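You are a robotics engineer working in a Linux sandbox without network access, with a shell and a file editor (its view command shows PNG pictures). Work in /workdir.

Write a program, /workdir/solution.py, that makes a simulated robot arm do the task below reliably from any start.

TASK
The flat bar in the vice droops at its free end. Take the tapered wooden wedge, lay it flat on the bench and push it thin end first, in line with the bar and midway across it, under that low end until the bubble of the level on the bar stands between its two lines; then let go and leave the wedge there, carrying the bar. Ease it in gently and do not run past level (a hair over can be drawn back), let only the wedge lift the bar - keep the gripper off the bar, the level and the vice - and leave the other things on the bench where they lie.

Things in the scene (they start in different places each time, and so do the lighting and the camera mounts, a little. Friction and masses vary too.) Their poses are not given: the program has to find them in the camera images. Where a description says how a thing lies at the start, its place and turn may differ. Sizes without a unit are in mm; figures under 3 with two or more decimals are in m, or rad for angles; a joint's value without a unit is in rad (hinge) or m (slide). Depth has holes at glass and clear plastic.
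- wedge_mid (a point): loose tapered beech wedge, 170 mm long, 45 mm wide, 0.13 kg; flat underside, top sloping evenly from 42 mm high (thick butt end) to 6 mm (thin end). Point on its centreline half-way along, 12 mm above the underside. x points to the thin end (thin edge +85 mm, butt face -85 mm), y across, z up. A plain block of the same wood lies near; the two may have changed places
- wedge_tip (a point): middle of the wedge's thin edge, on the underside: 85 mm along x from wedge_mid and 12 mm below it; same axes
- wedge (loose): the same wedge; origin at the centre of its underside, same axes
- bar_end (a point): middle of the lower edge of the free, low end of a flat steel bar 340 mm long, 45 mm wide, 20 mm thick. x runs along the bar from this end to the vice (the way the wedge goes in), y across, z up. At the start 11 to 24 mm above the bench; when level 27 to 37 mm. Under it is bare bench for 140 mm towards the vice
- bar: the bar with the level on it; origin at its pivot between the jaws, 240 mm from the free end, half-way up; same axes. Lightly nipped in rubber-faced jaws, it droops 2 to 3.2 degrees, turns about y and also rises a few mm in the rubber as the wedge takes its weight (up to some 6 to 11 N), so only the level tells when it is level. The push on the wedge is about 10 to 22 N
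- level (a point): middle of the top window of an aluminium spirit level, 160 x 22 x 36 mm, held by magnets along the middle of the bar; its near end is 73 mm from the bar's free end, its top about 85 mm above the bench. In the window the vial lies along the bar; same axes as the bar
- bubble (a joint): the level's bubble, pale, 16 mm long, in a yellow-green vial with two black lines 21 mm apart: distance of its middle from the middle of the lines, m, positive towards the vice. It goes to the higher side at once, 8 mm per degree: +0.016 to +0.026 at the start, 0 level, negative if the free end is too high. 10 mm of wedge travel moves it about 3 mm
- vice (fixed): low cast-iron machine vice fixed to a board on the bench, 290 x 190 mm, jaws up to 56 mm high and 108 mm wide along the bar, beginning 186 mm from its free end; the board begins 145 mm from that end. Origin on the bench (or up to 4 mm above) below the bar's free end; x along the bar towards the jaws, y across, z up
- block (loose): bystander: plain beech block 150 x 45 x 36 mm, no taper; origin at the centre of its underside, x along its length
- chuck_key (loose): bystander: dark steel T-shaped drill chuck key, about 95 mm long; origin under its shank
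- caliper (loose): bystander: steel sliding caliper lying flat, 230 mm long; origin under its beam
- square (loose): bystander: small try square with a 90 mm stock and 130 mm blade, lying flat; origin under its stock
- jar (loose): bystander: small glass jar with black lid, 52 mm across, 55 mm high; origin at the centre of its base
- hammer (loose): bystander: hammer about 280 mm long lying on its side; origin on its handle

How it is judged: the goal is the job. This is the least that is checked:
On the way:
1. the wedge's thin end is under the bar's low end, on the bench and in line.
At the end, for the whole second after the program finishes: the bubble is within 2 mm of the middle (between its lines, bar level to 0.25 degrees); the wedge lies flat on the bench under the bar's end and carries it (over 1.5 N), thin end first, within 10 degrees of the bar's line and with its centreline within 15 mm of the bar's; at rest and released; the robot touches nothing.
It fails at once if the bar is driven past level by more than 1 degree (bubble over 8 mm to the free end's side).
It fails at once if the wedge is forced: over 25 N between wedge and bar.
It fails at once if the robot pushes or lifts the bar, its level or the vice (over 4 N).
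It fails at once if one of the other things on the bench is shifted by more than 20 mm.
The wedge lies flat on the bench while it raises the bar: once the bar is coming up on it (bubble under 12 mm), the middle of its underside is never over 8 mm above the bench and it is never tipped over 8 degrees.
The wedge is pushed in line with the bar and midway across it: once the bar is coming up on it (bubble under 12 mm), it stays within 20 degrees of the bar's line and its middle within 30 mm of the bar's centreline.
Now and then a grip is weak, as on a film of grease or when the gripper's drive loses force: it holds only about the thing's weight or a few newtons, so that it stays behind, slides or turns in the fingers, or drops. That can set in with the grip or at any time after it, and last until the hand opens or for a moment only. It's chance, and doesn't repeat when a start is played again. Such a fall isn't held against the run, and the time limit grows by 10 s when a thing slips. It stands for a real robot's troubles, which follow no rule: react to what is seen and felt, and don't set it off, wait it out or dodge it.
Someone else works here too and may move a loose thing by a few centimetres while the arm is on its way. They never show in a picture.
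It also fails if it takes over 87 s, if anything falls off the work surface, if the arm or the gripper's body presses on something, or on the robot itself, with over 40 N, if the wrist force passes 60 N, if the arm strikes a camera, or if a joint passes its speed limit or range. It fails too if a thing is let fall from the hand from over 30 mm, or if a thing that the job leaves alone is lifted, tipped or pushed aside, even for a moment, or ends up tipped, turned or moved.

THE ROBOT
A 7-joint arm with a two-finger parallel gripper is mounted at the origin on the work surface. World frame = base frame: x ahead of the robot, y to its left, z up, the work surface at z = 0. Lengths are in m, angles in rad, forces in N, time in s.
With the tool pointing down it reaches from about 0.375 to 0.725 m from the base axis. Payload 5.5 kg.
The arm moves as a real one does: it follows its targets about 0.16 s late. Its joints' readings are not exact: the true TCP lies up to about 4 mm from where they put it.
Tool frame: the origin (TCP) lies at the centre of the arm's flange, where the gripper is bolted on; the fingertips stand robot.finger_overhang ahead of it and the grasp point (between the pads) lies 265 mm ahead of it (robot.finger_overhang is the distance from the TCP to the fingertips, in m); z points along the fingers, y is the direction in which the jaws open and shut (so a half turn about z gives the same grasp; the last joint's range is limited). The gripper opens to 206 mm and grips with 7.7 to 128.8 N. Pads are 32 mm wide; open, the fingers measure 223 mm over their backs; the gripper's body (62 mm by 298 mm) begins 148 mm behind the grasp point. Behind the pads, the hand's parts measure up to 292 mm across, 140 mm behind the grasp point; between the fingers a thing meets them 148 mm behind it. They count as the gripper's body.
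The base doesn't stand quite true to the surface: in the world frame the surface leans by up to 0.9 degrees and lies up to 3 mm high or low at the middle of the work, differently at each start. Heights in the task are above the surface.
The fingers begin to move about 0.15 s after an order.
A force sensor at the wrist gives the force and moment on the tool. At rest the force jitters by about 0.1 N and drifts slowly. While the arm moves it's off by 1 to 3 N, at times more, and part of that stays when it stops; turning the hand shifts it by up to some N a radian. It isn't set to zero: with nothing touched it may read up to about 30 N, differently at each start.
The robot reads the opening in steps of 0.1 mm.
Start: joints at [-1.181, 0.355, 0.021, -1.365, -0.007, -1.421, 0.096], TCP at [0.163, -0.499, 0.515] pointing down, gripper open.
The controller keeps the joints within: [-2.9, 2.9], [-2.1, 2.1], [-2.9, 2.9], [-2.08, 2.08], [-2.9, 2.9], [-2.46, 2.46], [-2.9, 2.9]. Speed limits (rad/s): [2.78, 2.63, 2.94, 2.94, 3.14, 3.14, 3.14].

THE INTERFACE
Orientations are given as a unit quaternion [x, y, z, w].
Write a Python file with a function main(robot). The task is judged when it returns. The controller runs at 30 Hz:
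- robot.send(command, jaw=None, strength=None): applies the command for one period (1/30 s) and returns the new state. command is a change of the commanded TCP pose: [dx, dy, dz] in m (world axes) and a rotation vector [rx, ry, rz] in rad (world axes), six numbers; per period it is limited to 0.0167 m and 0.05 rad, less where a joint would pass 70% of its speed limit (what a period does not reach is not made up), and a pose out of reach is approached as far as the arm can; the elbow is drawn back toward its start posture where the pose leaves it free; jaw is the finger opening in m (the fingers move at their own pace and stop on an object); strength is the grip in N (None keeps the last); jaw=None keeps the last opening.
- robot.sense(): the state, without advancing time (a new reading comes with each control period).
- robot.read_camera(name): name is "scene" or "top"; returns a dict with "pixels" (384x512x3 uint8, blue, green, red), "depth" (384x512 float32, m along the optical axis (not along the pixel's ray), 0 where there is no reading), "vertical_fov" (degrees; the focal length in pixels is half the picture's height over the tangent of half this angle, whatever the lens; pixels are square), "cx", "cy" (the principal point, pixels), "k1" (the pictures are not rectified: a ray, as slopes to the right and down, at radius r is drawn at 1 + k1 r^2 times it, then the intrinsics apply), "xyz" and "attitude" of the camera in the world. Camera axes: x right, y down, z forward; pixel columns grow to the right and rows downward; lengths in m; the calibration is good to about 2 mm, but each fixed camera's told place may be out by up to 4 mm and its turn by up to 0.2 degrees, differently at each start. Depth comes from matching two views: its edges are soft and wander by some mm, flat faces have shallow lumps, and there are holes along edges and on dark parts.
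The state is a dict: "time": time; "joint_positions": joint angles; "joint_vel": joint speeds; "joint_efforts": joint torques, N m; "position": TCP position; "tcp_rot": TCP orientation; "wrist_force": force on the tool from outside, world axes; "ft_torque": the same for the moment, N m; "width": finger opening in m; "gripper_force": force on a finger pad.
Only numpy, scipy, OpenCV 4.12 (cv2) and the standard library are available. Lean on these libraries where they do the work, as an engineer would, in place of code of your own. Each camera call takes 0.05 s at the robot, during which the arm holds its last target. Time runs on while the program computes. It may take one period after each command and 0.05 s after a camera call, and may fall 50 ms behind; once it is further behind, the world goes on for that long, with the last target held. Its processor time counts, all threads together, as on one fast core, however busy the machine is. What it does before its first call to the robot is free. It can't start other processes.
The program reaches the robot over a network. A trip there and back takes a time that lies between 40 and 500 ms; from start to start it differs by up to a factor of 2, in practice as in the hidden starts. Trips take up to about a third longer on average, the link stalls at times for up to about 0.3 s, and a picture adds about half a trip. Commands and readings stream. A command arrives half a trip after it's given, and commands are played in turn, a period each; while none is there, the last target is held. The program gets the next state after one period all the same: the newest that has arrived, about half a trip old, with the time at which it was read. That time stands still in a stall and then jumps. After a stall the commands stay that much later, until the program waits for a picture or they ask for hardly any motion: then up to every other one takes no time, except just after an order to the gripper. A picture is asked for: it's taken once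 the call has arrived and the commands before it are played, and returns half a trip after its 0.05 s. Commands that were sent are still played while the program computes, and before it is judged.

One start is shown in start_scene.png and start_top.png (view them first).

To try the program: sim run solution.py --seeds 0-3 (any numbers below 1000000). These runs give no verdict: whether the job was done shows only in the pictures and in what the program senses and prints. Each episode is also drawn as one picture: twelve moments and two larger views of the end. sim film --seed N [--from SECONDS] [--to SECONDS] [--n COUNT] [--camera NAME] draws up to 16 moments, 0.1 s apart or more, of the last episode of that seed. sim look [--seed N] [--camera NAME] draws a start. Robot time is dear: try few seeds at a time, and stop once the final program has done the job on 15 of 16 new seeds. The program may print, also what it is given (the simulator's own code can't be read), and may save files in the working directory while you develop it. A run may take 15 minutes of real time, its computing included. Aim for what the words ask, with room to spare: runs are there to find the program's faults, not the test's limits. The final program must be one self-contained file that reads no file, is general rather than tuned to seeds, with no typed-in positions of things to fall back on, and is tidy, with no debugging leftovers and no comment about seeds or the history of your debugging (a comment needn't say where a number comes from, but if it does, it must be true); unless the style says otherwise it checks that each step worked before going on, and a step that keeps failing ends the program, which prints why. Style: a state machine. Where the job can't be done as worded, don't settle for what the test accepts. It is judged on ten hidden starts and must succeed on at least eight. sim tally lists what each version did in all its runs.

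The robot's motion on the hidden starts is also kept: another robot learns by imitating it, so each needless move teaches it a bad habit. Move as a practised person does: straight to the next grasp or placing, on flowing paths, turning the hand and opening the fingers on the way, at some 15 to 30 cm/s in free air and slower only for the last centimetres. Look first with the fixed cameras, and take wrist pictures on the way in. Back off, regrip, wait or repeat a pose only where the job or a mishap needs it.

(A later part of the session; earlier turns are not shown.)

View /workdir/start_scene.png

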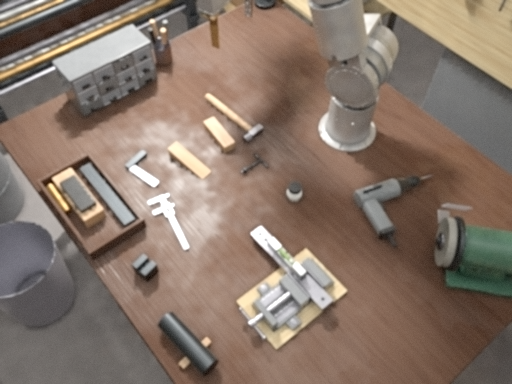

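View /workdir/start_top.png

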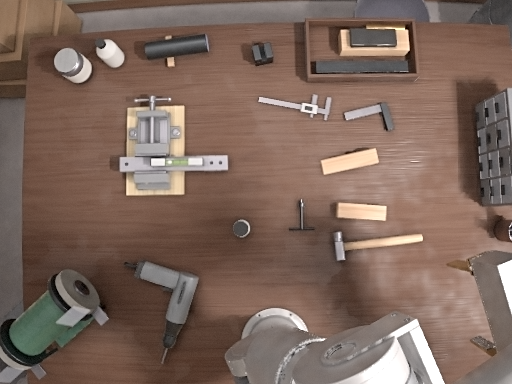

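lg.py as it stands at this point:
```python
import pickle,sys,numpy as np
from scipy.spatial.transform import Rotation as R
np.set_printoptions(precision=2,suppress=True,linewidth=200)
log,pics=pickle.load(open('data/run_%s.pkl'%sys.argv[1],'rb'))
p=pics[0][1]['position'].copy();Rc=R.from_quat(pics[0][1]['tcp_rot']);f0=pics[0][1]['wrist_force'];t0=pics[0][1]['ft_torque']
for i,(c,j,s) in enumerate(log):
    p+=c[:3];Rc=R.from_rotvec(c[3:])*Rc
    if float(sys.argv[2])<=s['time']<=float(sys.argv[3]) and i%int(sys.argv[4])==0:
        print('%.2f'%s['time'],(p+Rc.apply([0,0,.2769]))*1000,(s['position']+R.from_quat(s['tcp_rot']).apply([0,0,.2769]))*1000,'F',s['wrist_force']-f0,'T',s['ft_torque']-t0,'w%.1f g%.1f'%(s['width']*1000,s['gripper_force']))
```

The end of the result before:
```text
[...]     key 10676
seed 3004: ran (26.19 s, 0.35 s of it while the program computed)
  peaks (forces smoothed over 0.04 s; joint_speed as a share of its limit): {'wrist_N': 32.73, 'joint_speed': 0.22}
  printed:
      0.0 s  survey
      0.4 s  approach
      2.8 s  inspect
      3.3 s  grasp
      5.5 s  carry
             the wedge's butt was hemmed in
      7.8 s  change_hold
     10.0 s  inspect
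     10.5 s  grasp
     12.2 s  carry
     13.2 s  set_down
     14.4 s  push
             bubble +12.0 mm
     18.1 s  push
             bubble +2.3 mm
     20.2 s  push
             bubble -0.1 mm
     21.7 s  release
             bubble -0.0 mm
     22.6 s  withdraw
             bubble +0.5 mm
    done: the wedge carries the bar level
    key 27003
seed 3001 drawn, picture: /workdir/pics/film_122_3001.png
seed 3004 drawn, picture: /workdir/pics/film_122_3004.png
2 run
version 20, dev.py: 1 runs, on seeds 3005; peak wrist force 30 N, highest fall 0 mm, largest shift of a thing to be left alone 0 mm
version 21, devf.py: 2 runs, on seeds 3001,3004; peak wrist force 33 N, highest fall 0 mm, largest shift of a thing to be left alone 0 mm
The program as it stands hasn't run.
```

```bash
cd /workdir && python lg.py 10676 11.4 14.4 3; python lg.py 23991 3.8 8.4 4; sim film --seed 3005 --from 3 --to 11 --n 16 --camera scene
```

```text
11.41 [ 591.6  -139.65   15.63] [ 591.89 -140.05   16.37] F [-0.84  1.16 -0.66] T [-0.88 -0.11  0.18] w77.0 g0.0
11.52 [ 591.6  -139.65   15.63] [ 592.03 -140.1    16.35] F [-0.78  1.41 -0.86] T [-0.88 -0.09  0.18] w63.0 g0.0
11.61 [ 591.6  -139.65   15.63] [ 592.08 -140.12   16.32] F [-0.81  0.71  1.95] T [-0.73 -0.03  0.19] w44.9 g13.1
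11.71 [ 591.6  -139.65   15.93] [ 592.05 -140.11   16.31] F [0.7  0.25 4.08] T [-0.73 -0.48  0.02] w44.9 g13.0
11.80 [ 591.61 -139.68   18.1 ] [ 592.05 -140.11   16.31] F [0.74 0.02 4.11] T [-0.73 -0.48  0.02] w44.9 g13.0
11.91 [ 591.87 -139.71   23.24] [ 592.05 -140.11   16.31] F [0.62 0.07 4.04] T [-0.72 -0.48  0.03] w44.9 g13.0
12.02 [ 592.91 -139.66   28.13] [ 592.05 -140.11   16.31] F [ 0.82 -0.01  4.11] T [-0.72 -0.48  0.  ] w44.9 g13.0
12.10 [ 594.38 -139.52   28.36] [ 592.04 -140.11   16.31] F [-0.36  0.02  5.8 ] T [-0.54 -0.2   0.19] w44.7 g50.0
12.21 [ 595.4  -139.38   24.57] [ 591.18 -139.78   16.47] F [ 0.85  2.15 -2.46] T [-1.13 -0.24  0.13] w44.7 g50.0
12.31 [ 595.64 -139.31   20.92] [ 587.67 -139.76   19.74] F [-2.66  1.35 -2.78] T [-1.14  0.06  0.27] w44.7 g50.0
12.40 [ 595.64 -139.29   19.27] [ 590.68 -141.01   24.4 ] F [-0.83  1.46 -1.94] T [-1.1  -0.09  0.2 ] w44.7 g50.0
12.51 [ 595.63 -139.29   18.73] [ 596.16 -141.74   27.06] F [ 0.5   1.41 -2.3 ] T [-1.12 -0.27  0.11] w44.9 g9.0
12.60 [ 595.63 -139.29   18.63] [ 596.68 -141.51   26.73] F [-0.44  1.33 -1.81] T [-1.07 -0.18  0.15] w44.9 g9.0
12.72 [ 595.63 -139.29   18.52] [ 595.8  -141.23   23.91] F [-1.76  0.8  -0.68] T [-0.85 -0.03  0.22] w44.9 g9.0
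12.81 [ 595.63 -139.28   17.83] [ 596.3  -141.41   21.65] F [-0.6   1.49 -0.82] T [-0.87 -0.04  0.25] w44.9 g9.0
12.91 [ 595.63 -139.27   17.03] [ 596.06 -141.21   20.17] F [-0.17  1.13 -0.61] T [-0.85 -0.35  0.07] w44.9 g9.0
13.01 [ 595.63 -139.26   16.23] [ 595.67 -140.98   19.55] F [-0.88  1.03 -0.41] T [-0.85 -0.32  0.08] w44.9 g9.0
13.11 [ 595.63 -139.25   15.43] [ 595.64 -140.77   19.01] F [-1.1   1.16 -0.16] T [-0.94 -0.18  0.15] w44.9 g9.0
13.20 [ 595.62 -139.24   14.63] [ 595.68 -140.27   18.18] F [-0.48  1.3  -0.51] T [-0.91 -0.17  0.15] w44.9 g9.0
13.32 [ 595.62 -139.23   13.83] [ 595.66 -139.63   16.99] F [-0.33  0.83 -0.2 ] T [-0.89 -0.19  0.14] w44.9 g9.0
13.42 [ 595.62 -139.22   13.03] [ 595.66 -139.4    16.08] F [-0.66  0.97 -0.12] T [-0.87 -0.16  0.15] w44.9 g9.0
13.49 [ 595.62 -139.21   12.23] [ 595.67 -139.32   15.47] F [-1.07  1.54 -0.  ] T [-0.87 -0.11  0.19] w44.9 g9.0
13.62 [ 595.62 -139.21   11.43] [ 595.69 -139.23   14.48] F [-1.58  1.25 -0.41] T [-0.87 -0.05  0.21] w44.9 g9.0
13.72 [ 595.61 -139.2    10.63] [ 595.7  -139.16   13.69] F [-1.35  1.21 -0.48] T [-0.87  0.01  0.24] w44.9 g9.0
13.82 [ 595.61 -139.19    9.87] [ 595.73 -139.09   12.89] F [-1.47  0.61 -0.53] T [-0.87  0.02  0.25] w44.9 g9.0
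13.92 [ 595.61 -139.19    9.63] [ 595.75 -139.3    12.06] F [-1.06  1.17  0.12] T [-0.86 -0.03  0.24] w44.9 g9.0
14.36 [ 595.61 -139.19    9.63] [ 595.74 -139.11    9.91] F [-1.32  1.12 -0.56] T [-0.87  0.02  0.25] w44.9 g9.0
3.86 [ 473.64 -223.06   29.12] [ 471.72 -233.7    54.14] F [0.58 1.52 0.49] T [-0.23 -0.12 -0.  ] w58.9 g0.0
3.99 [ 473.55 -222.99   18.68] [ 473.33 -219.16   46.79] F [0.57 2.46 0.93] T [-0.11 -0.09  0.  ] w58.9 g0.0
4.13 [ 473.5  -222.95   11.49] [ 476.04 -216.74   37.25] F [0.7  1.87 1.69] T [-0.16 -0.12 -0.  ] w58.9 g0.0
4.26 [ 473.47 -222.92    8.22] [ 476.36 -221.45   26.69] F [ 1.18  0.25 -0.25] T [-0.32 -0.11 -0.01] w58.9 g0.0
4.38 [ 473.46 -222.92    7.71] [ 474.01 -223.27   16.34] F [-0.2   0.2   0.08] T [-0.28 -0.07  0.  ] w58.9 g0.0
4.53 [ 473.46 -222.92    7.7 ] [ 472.42 -224.23    9.65] F [-0.18  0.2  -0.73] T [-0.28 -0.06  0.01] w58.9 g0.0
4.66 [ 473.46 -222.92    7.7 ] [ 472.99 -224.59    8.5 ] F [ 0.11 -0.11  0.07] T [-0.27 -0.08  0.01] w58.9 g0.0
4.80 [ 473.46 -222.92    7.7 ] [ 473.21 -224.67    8.56] F [-0.1  -0.07  0.6 ] T [-0.26 -0.06  0.  ] w56.0 g0.0
4.93 [ 473.47 -222.92    7.8 ] [ 473.16 -224.42    8.52] F [ 1.89 -2.04 11.38] T [-0.63 -0.44  0.  ] w45.4 g12.8
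5.06 [ 473.48 -222.94   10.18] [ 473.11 -224.39    8.51] F [ 2.43 -1.77 13.81] T [-0.43 -0.69 -0.  ] w45.4 g12.8
5.20 [ 472.15 -223.28   17.71] [ 473.03 -224.35    8.49] F [ 3.47 -2.02 16.47] T [-0.45 -0.87 -0.03] w45.4 g12.8
5.33 [ 463.23 -225.23   24.8 ] [ 472.84 -224.24    8.54] F [ 1.5  -1.31 12.87] T [-0.2  -0.24 -0.06] w44.9 g49.6
5.46 [ 450.32 -227.96   23.34] [ 471.03 -223.17    9.41] F [ 0.67  0.86 -1.82] T [-0.26 -0.13 -0.01] w44.9 g49.5
5.58 [ 444.57 -229.12   16.76] [ 468.35 -222.58   16.72] F [ 0.02  1.11 -0.75] T [-0.19 -0.06 -0.  ] w44.9 g49.5
5.72 [ 444.16 -229.18   12.39] [ 462.06 -225.65   25.89] F [ 1.29 -0.55  0.97] T [-0.24 -0.22 -0.01] w44.9 g49.5
5.87 [ 444.14 -229.17   11.1 ] [ 446.04 -227.59   21.47] F [-2.05 -1.01 -3.69] T [-0.26  0.14  0.02] w45.0 g9.0
6.00 [ 444.14 -229.17   10.9 ] [ 443.27 -229.22   17.07] F [-1.13 -0.23 -1.68] T [-0.27  0.01  0.  ] w45.0 g9.0
6.13 [ 444.14 -229.17   10.52] [ 444.51 -229.71   13.6 ] F [ 0.52  0.46 -2.04] T [-0.25 -0.09 -0.  ] w45.0 g9.0
6.27 [ 444.12 -229.15    8.49] [ 443.88 -230.04   11.69] F [ 0.02  0.17 -1.42] T [-0.26 -0.09  0.01] w45.0 g9.0
6.40 [ 444.12 -229.15    7.9 ] [ 443.57 -230.58   11.31] F [ 0.22  0.37 -1.25] T [-0.25 -0.07 -0.01] w45.0 g9.0
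6.53 [ 444.12 -229.15    7.9 ] [ 444.04 -231.29   10.33] F [ 0.32  0.16 -1.48] T [-0.26 -0.09  0.  ] w45.0 g9.0
6.67 [ 444.12 -229.15    7.9 ] [ 444.27 -231.3     8.88] F [ 0.48  0.14 -0.41] T [-0.38 -0.05 -0.01] w45.0 g9.0
6.79 [ 444.12 -229.15    7.9 ] [ 444.34 -230.8     8.64] F [0.44 0.51 0.22] T [-0.23 -0.05  0.  ] w51.9 g0.0
6.92 [ 444.12 -229.15    8.35] [ 444.56 -230.02    8.53] F [ 0.12  0.41 -0.03] T [-0.25 -0.08 -0.  ] w58.6 g0.0
7.06 [ 444.17 -229.19   13.8 ] [ 444.48 -229.73    8.43] F [0.03 0.32 0.34] T [-0.26 -0.07  0.  ] w59.1 g0.0
7.20 [ 444.29 -229.28   28.35] [ 444.34 -229.65    8.39] F [0.08 0.12 0.63] T [-0.27 -0.09  0.01] w59.1 g0.0
7.33 [ 444.7  -230.65   46.91] [ 443.88 -229.53    8.5 ] F [ 1.47 -0.74  0.48] T [-0.35 -0.24 -0.01] w59.1 g0.0
7.46 [ 446.7  -239.68   59.82] [ 439.66 -227.16   14.65] F [-1.12  1.11 -2.37] T [-0.24 -0.01  0.02] w59.1 g0.0
7.60 [ 450.83 -258.95   64.57] [ 442.97 -228.19   33.73] F [ 0.61 -0.48 -0.21] T [-0.27 -0.08  0.01] w59.1 g0.0
7.73 [ 455.78 -282.22   66.14] [ 445.16 -232.53   52.9 ] F [-0.12  1.16  1.59] T [-0.14 -0.04  0.01] w59.1 g0.0
7.87 [ 460.58 -304.81   67.52] [ 448.66 -245.13   66.66] F [-0.23  4.13  2.19] T [-0.13 -0.05 -0.  ] w59.1 g0.0
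8.00 [ 463.97 -320.75   68.5 ] [ 454.59 -266.97   71.55] F [ 1.86 -2.64  2.65] T [-0.39 -0.12  0.01] w59.1 g0.0
8.12 [ 465.12 -326.17   68.83] [ 459.3  -289.78   72.06] F [ 0.02 -1.28  0.39] T [-0.63 -0.11  0.02] w59.1 g0.0
picture: /workdir/pics/part_7_3005.png
```

View /workdir/pics/part_7_3005.png

```bash
cd /workdir && sed -n '/^class Job/,/^    def take_hold/p' solution.py
```

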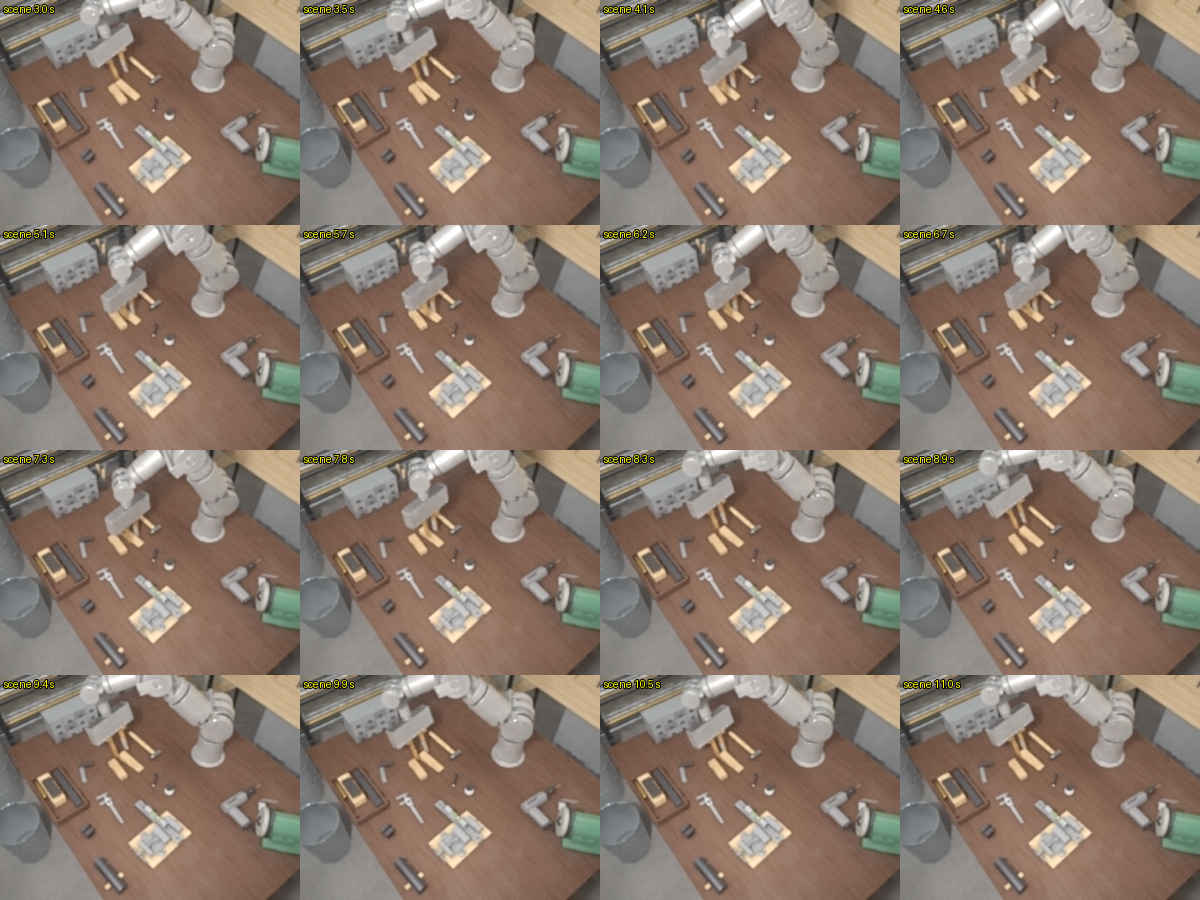

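```text
class Job:
    """The state machine: each state is a method that returns the next one, or None at the end."""

    def __init__(self, robot):
        self.robot, self.arm = robot, None
        self.setbacks, self.strokes = {}, 0
        self.bar = self.wedge = self.lane = self.bubble = None
        self.things = np.empty((0, 3))
        self.under_bar = False
        self.touch_depth = self.depth = self.target = None      # where the wedge meets the bar, is, and is to go
        self.hold = self.height = self.lean = self.opening = None       # the hand on the wedge
        self.grip = np.zeros(2)     # its place there; the y is what camera and arm disagree by
        self.floor = None           # the hand's height when the bench was last felt
        self.push_grip = 17.0

    def run(self):
        state = self.survey
        while state is not None:
            print(f"{self.robot.sense()['time']:5.1f} s  {state.__name__}")
            state = state()

    def setback(self, why, state):
        self.setbacks[why] = self.setbacks.get(why, 0) + 1
        if self.setbacks[why] >= TRIES:
            raise Failure(f"{why}, {TRIES} times")
        print(f"         {why}")
        return state

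    # -- helpers

    def map_things(self, view, hand=None):
        """Renew the points on all but the wedge and the bar, keeping the old ones where the arm is in the way."""
        cloud = view.cloud()
        covered = cloud[..., 2] > 0.11
        if hand is not None:
            covered |= np.linalg.norm(cloud[..., :2] - hand[:2], axis=-1) < 0.07
        covered = cv2.dilate(covered.astype(np.uint8), np.ones((11, 11)))
        things = np.r_[find_things(view, covered == 0), self.things[view.sample(covered, self.things, order=0) > 0]]
        butt = -WEDGE_LENGTH / 2 - 0.008       # depth smears the tall butt backwards
        off_wedge = box_distance(*local(self.wedge, things), butt, WEDGE_LENGTH / 2, WEDGE_WIDTH / 2)
        off_bar = box_distance(*local(self.bar, things), 0, BAR_LENGTH, BAR_WIDTH / 2)
        self.things = things[(off_wedge > 0.012) & (off_bar > 0.014) & (np.hypot(things[:, 0], things[:, 1]) < 0.95)]

    def plan_grip(self):
        """Choose a hold that the fingers have room for, and the hand's opening, lean and pose on the wedge."""
        self.hold = self.lane.hold
        if self.hold.play(self.things, self.wedge) < LEAST_PLAY and not self.under_bar:
            self.hold = max(FORWARD_HOLDS, key=lambda hold: min(hold.play(self.things, self.wedge), GOOD_PLAY))
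        play = self.hold.play(self.things, self.wedge)
        if play < LEAST_PLAY:
            raise Failure("there is no room for the fingers beside the wedge")
        self.opening = WEDGE_WIDTH + min(play, FULL_PLAY)
        arm_length = self.robot.finger_overhang + WRIST_BEHIND_FLANGE
        self.lean = next((lean for lean in np.arange(self.hold.lean, 0.1, -0.02) if np.linalg.norm(
            place(self.wedge, -WEDGE_LENGTH / 2 - arm_length * np.sin(lean))) < WRIST_REACH), 0.1)
        overlap = self.hold.overlap
        if self.under_bar and self.bubble is not None:     # what sticks out once level must hold the fingers
            left = WEDGE_LENGTH - self.depth_of(self.wedge) - self.bubble / BUBBLE_GAIN
            overlap = np.clip(left - FINGER_GAP - 0.003, 0.012, overlap)
        self.grip[0] = -WEDGE_LENGTH / 2 + overlap - FINGER_WIDTH / 2 * np.cos(self.lean)
        self.height = self.hold.height + FINGER_WIDTH / 2 * np.sin(self.lean)
        self.wedge[2] = Arm.reachable_yaw(self.wedge[2], place(self.wedge, -WEDGE_LENGTH / 2))

    def clearing(self):
        """Where to lay a wedge held forward so that its butt is free: at the lane's start, or else close by."""
        places = [self.lane.pose(START_DEPTH)] + [shifted(self.wedge, 0, y) for y in (0.03, -0.03, 0.06, -0.06)]
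        return max(places, key=lambda pose: min(self.lane.hold.play(self.things, pose) - GOOD_PLAY,
                                                self.room_around(pose) - 0.010, 0))

    def room_around(self, wedge):
        """Distance from the held wedge and the fingers to the nearest thing."""
        return np.min(self.hold.clearance(self.things, wedge), initial=1.0)

    def hand_on(self, wedge):
        """The hand pose that goes with a pose of the wedge on the bench."""
        x, y, yaw = shifted(wedge, *self.grip)
        return np.array([x, y, self.height, yaw, self.lean])

    def depth_of(self, wedge):
        return local(self.bar, place(wedge, WEDGE_LENGTH / 2))[0]

    def holding(self):
        """Whether the fingers stand at the wedge's width and pinch it."""
        return abs(self.arm.width - WEDGE_WIDTH) < 0.004 and self.arm.pinching

    def open_hand(self):
        """Open just enough to free the wedge, and least where something stands beside the fingers."""
        arm = self.arm
        room = self.room_around(shifted(arm.pose[[0, 1, 3]], *-self.grip))
        arm.jaw = arm.width + np.clip(2 * (room - 0.004), 0.005, 0.014)
        if not arm.hold(2.0, lambda: arm.width > arm.jaw - 0.003):
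            raise Failure("the fingers do not open")

    def close_hand(self, strength):
        arm = self.arm
        arm.jaw, arm.strength = 0.0, strength
        arm.hold(1.5, lambda: (arm.pad_force > strength / 2 and self.holding()) or arm.width < WEDGE_WIDTH - 0.004)
        return self.holding()

    def read_level(self):
        """The bubble from the top camera, helped by the scene camera if it is hidden or dim there."""
        readings = []
        for camera in ("top", "scene") * 2:
            readings.append(read_bubble(self.arm.look(camera), self.bar))
            bubbles, weights = np.transpose(readings)
            if weights.sum() >= 1 or (camera == "scene" and weights.any()):
                bubble = np.average(bubbles, weights=weights)
                print(f"         bubble {bubble * 1000:+.1f} mm")
                return bubble
        raise Failure("the bubble cannot be made out in either camera")

    def press(self, pose):
        """Step to a hand pose at the height that keeps the wedge down on the bench.

        Joint friction lets the hand sag or ride up by a few millimetres. The height at which the bench
        was last felt is kept; returns how far the hand, and with it the wedge's butt, is above that.
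        """
        arm = self.arm
        height, force = arm.measured()[2], arm.force[2]
        if force > TOUCH:
            self.floor = height
        lift = max(height - self.floor, 0)
        climb = 0.00006 * (force - PRESS) - 1.2 * lift
        arm.step(np.r_[pose[:2], max(arm.pose[2] + climb / RATE, LOWEST_HAND), pose[3:]])
        if np.linalg.norm(arm.force) > JAM_FORCE:
            raise Failure("the wedge is jammed")
        return lift

    # -- states

    def survey(self):
        """Find the bench, the bar, the wedge and the way in, before anything moves."""
        shot = self.robot.read_camera("top")
        bench = Bench(shot)
        view = View(shot, bench)
        found, self.wedge = find_bar(view), find_wedge(view)
        if found is None or self.wedge is None:
            return self.setback(f"the {'bar' if found is None else 'wedge'} is not seen", self.survey)
        self.bar, end_height = found
        self.bar[2] = Arm.reachable_yaw(self.bar[2], self.bar)
        self.touch_depth = (np.clip(end_height, 0.011, 0.024) - WEDGE_THIN) / WEDGE_SLOPE
        bubble, weight = read_bubble(view, self.bar)
        self.bubble = bubble if weight else None
        self.map_things(view)
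        self.lane = Lane(self.bar, self.touch_depth, self.things)
        self.arm = Arm(self.robot, bench)
        return self.approach

    def approach(self):
        self.plan_grip()
        self.arm.jaw = self.opening
        self.arm.move([(raised(self.hand_on(self.wedge), HOVER), FREE_SPEED)], blend=0.6)
        return self.inspect

    def inspect(self):
        """Look from just above the wedge, which may have been moved meanwhile."""
        view = self.arm.look()
        if np.linalg.norm((self.arm.measured() - self.arm.pose)[:3]) > 0.015:
            self.arm.adopt()
        wedge = find_wedge_under_bar(view, self.bar) if self.under_bar else follow_wedge(view, self.wedge)
        if wedge is None:
            wedge = find_wedge(view)
        if wedge is None:
            return self.setback("the wedge is not seen lying flat", self.stand_aside)
        self.wedge = wedge
        depth, aside = local(self.bar, place(wedge, WEDGE_LENGTH / 2))
        self.under_bar = depth > -0.006 and abs(aside) < BAR_WIDTH      # too near the bar to be lifted
        if not self.under_bar:
            self.map_things(view, self.arm.pose)
            self.lane = Lane(self.bar, self.touch_depth, self.things)
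        return self.grasp

    def stand_aside(self):
        """Lift the hand and swing it back about the base, out of the top camera's view of the wedge."""
        up = drawn_up(self.arm.pose, max(self.height + HOVER - self.arm.pose[2], 0))
        swing = -0.12 * np.sign(np.sin(up[3] - np.arctan2(up[1], up[0])))
        back = np.r_[place((0, 0, swing), up[0], up[1], max(up[2], 0.10)), up[3:]]
        self.arm.move([(up, 0.15), (back, FREE_SPEED)])
        return self.inspect

    def grasp(self):
        """Come down astride the wedge and close on it."""
        arm = self.arm
        self.plan_grip()
        grip = self.hand_on(self.wedge)
        arm.jaw = self.opening
        arm.tare()
        legs = [(raised(grip, HOVER - 0.008), 0.18), (raised(grip, 0.015), NEAR_SPEED), (grip, 0.06)]
        if arm.move(legs, lambda: arm.force[2] > 8):
            arm.move([(raised(arm.pose, HOVER), NEAR_SPEED)], blend=0.15)
            return self.setback("the fingers met something on the way down", self.inspect)
        if self.under_bar:
            arm.hold(0.3)
            arm.tare()
            self.depth, self.floor = self.depth_of(self.wedge), arm.measured()[2]
            return self.take_hold
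        if not self.close_hand(CLOSING_GRIP):
            return self.setback("the fingers did not get hold of the wedge", self.let_go)
        return self.carry

    def carry(self):
        """Bring the wedge to just above the start of the lane, or a clearing, watching the grip."""
        arm = self.arm
        by_butt = self.hold in BUTT_HOLDS
        goal = self.lane.pose(START_DEPTH) if by_butt else self.clearing()
        bar = place(self.bar, np.linspace(0, 0.14, 15)[:, None], np.linspace(-0.5, 0.5, 5) * BAR_WIDTH, VIAL_HEIGHT)
        via, lift = plan_carry(np.r_[self.things, bar.reshape(-1, 3)], self.wedge, goal, self.hold.clearance)
        rise = 0.15 if lift > 0.04 else NEAR_SPEED
        legs = [(raised(self.hand_on(pose), height), speed) for pose, height, speed in (
            (self.wedge, lift, rise), (via, lift, 0.2), (goal, lift, 0.2), (goal, 0.007, rise), (goal, 0.003, 0.02))]
        for pose in arm.path(legs):
            if pose[2] > max(arm.pose[2], self.height + 0.007):
                arm.strength = FIRM_GRIP
            elif pose[2] < min(arm.pose[2], self.height + 0.008) and arm.strength == FIRM_GRIP:
                arm.strength = LIGHT_GRIP
            arm.step(pose)
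            self.wedge = shifted(pose[[0, 1, 3]], *-self.grip)
            if arm.width < WEDGE_WIDTH - 0.004:
                return self.setback("the wedge slipped out of the fingers", self.stand_aside)
            if not self.holding() and self.room_around(self.wedge) > 0.005:
                return self.setback("the grip has gone weak", self.put_down)
        return self.set_down if by_butt else self.setback("the wedge's butt was hemmed in", self.change_hold)

    def change_hold(self):
        """Lay down a wedge that is held forward, and go over to its butt."""
        arm = self.arm
        arm.move([(self.hand_on(self.wedge), 0.02)], blend=0.2)
        self.open_hand()
        self.plan_grip()
        arm.move([(raised(arm.pose, HOVER), 0.15), (raised(self.hand_on(self.wedge), HOVER), 0.18)])
        return self.inspect

    def put_down(self):
        """Lower a weakly held wedge onto the free bench below it, to take it anew.

        The hand comes to rest first: it must not go down on a wedge that has already dropped.
        """
        arm = self.arm

        def dropped():
            return abs(arm.width - WEDGE_WIDTH) > 0.0015 or arm.pad_force < 0.3

        if not arm.hold(0.7, dropped):
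            arm.strength = LIGHT_GRIP
            arm.move([(raised(self.hand_on(self.wedge), 0.003), 0.05)], dropped, blend=0.2)
        return self.stand_aside if arm.width < WEDGE_WIDTH - 0.004 else self.let_go

    def set_down(self):
        """Lower the lightly held wedge until the bench is felt, and see where it lies in the hand."""
        arm = self.arm
        arm.tare()
        arm.move([(raised(self.hand_on(self.wedge), -0.006), 0.008)], lambda: arm.force[2] > 6, blend=0.1)
        view = arm.look()
        if not self.holding():
            return self.setback("the grip has gone weak", self.let_go)
        if arm.force[2] < TOUCH:
            return self.setback("the bench is not felt through the wedge", self.let_go)
        if view.hidden(place(self.wedge, np.linspace(0.04, 0.095, 6), 0, 0.01)).any():
            seen = self.wedge       # the wrist is in the way: feel alone must do
        else:
            seen = fit_wedge(view, self.wedge, x_min=-0.04)
        if seen is None:
            return self.setback("the wedge is not seen where it was set down", self.let_go)
        self.wedge = shifted([*place(seen, 0.03)[:2], arm.pose[3]], -0.03)      # the pads set its yaw
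        grip = np.array(local(self.wedge, arm.pose))
        if np.linalg.norm(grip - self.grip) > 0.011:
            return self.setback("the wedge has slid in the fingers", self.let_go)
        self.grip = grip
        # The pads slid at the force now felt, which tells how hard they must pinch for the push.
        self.push_grip = float(np.clip(LIGHT_GRIP * PUSH_HOLD / np.linalg.norm(arm.force), 14, 22))
        arm.strength = self.push_grip
        self.depth, self.target, self.floor = self.depth_of(self.wedge), BLIND_DEPTH, arm.measured()[2]
        return self.push

    def take_hold(self):
```

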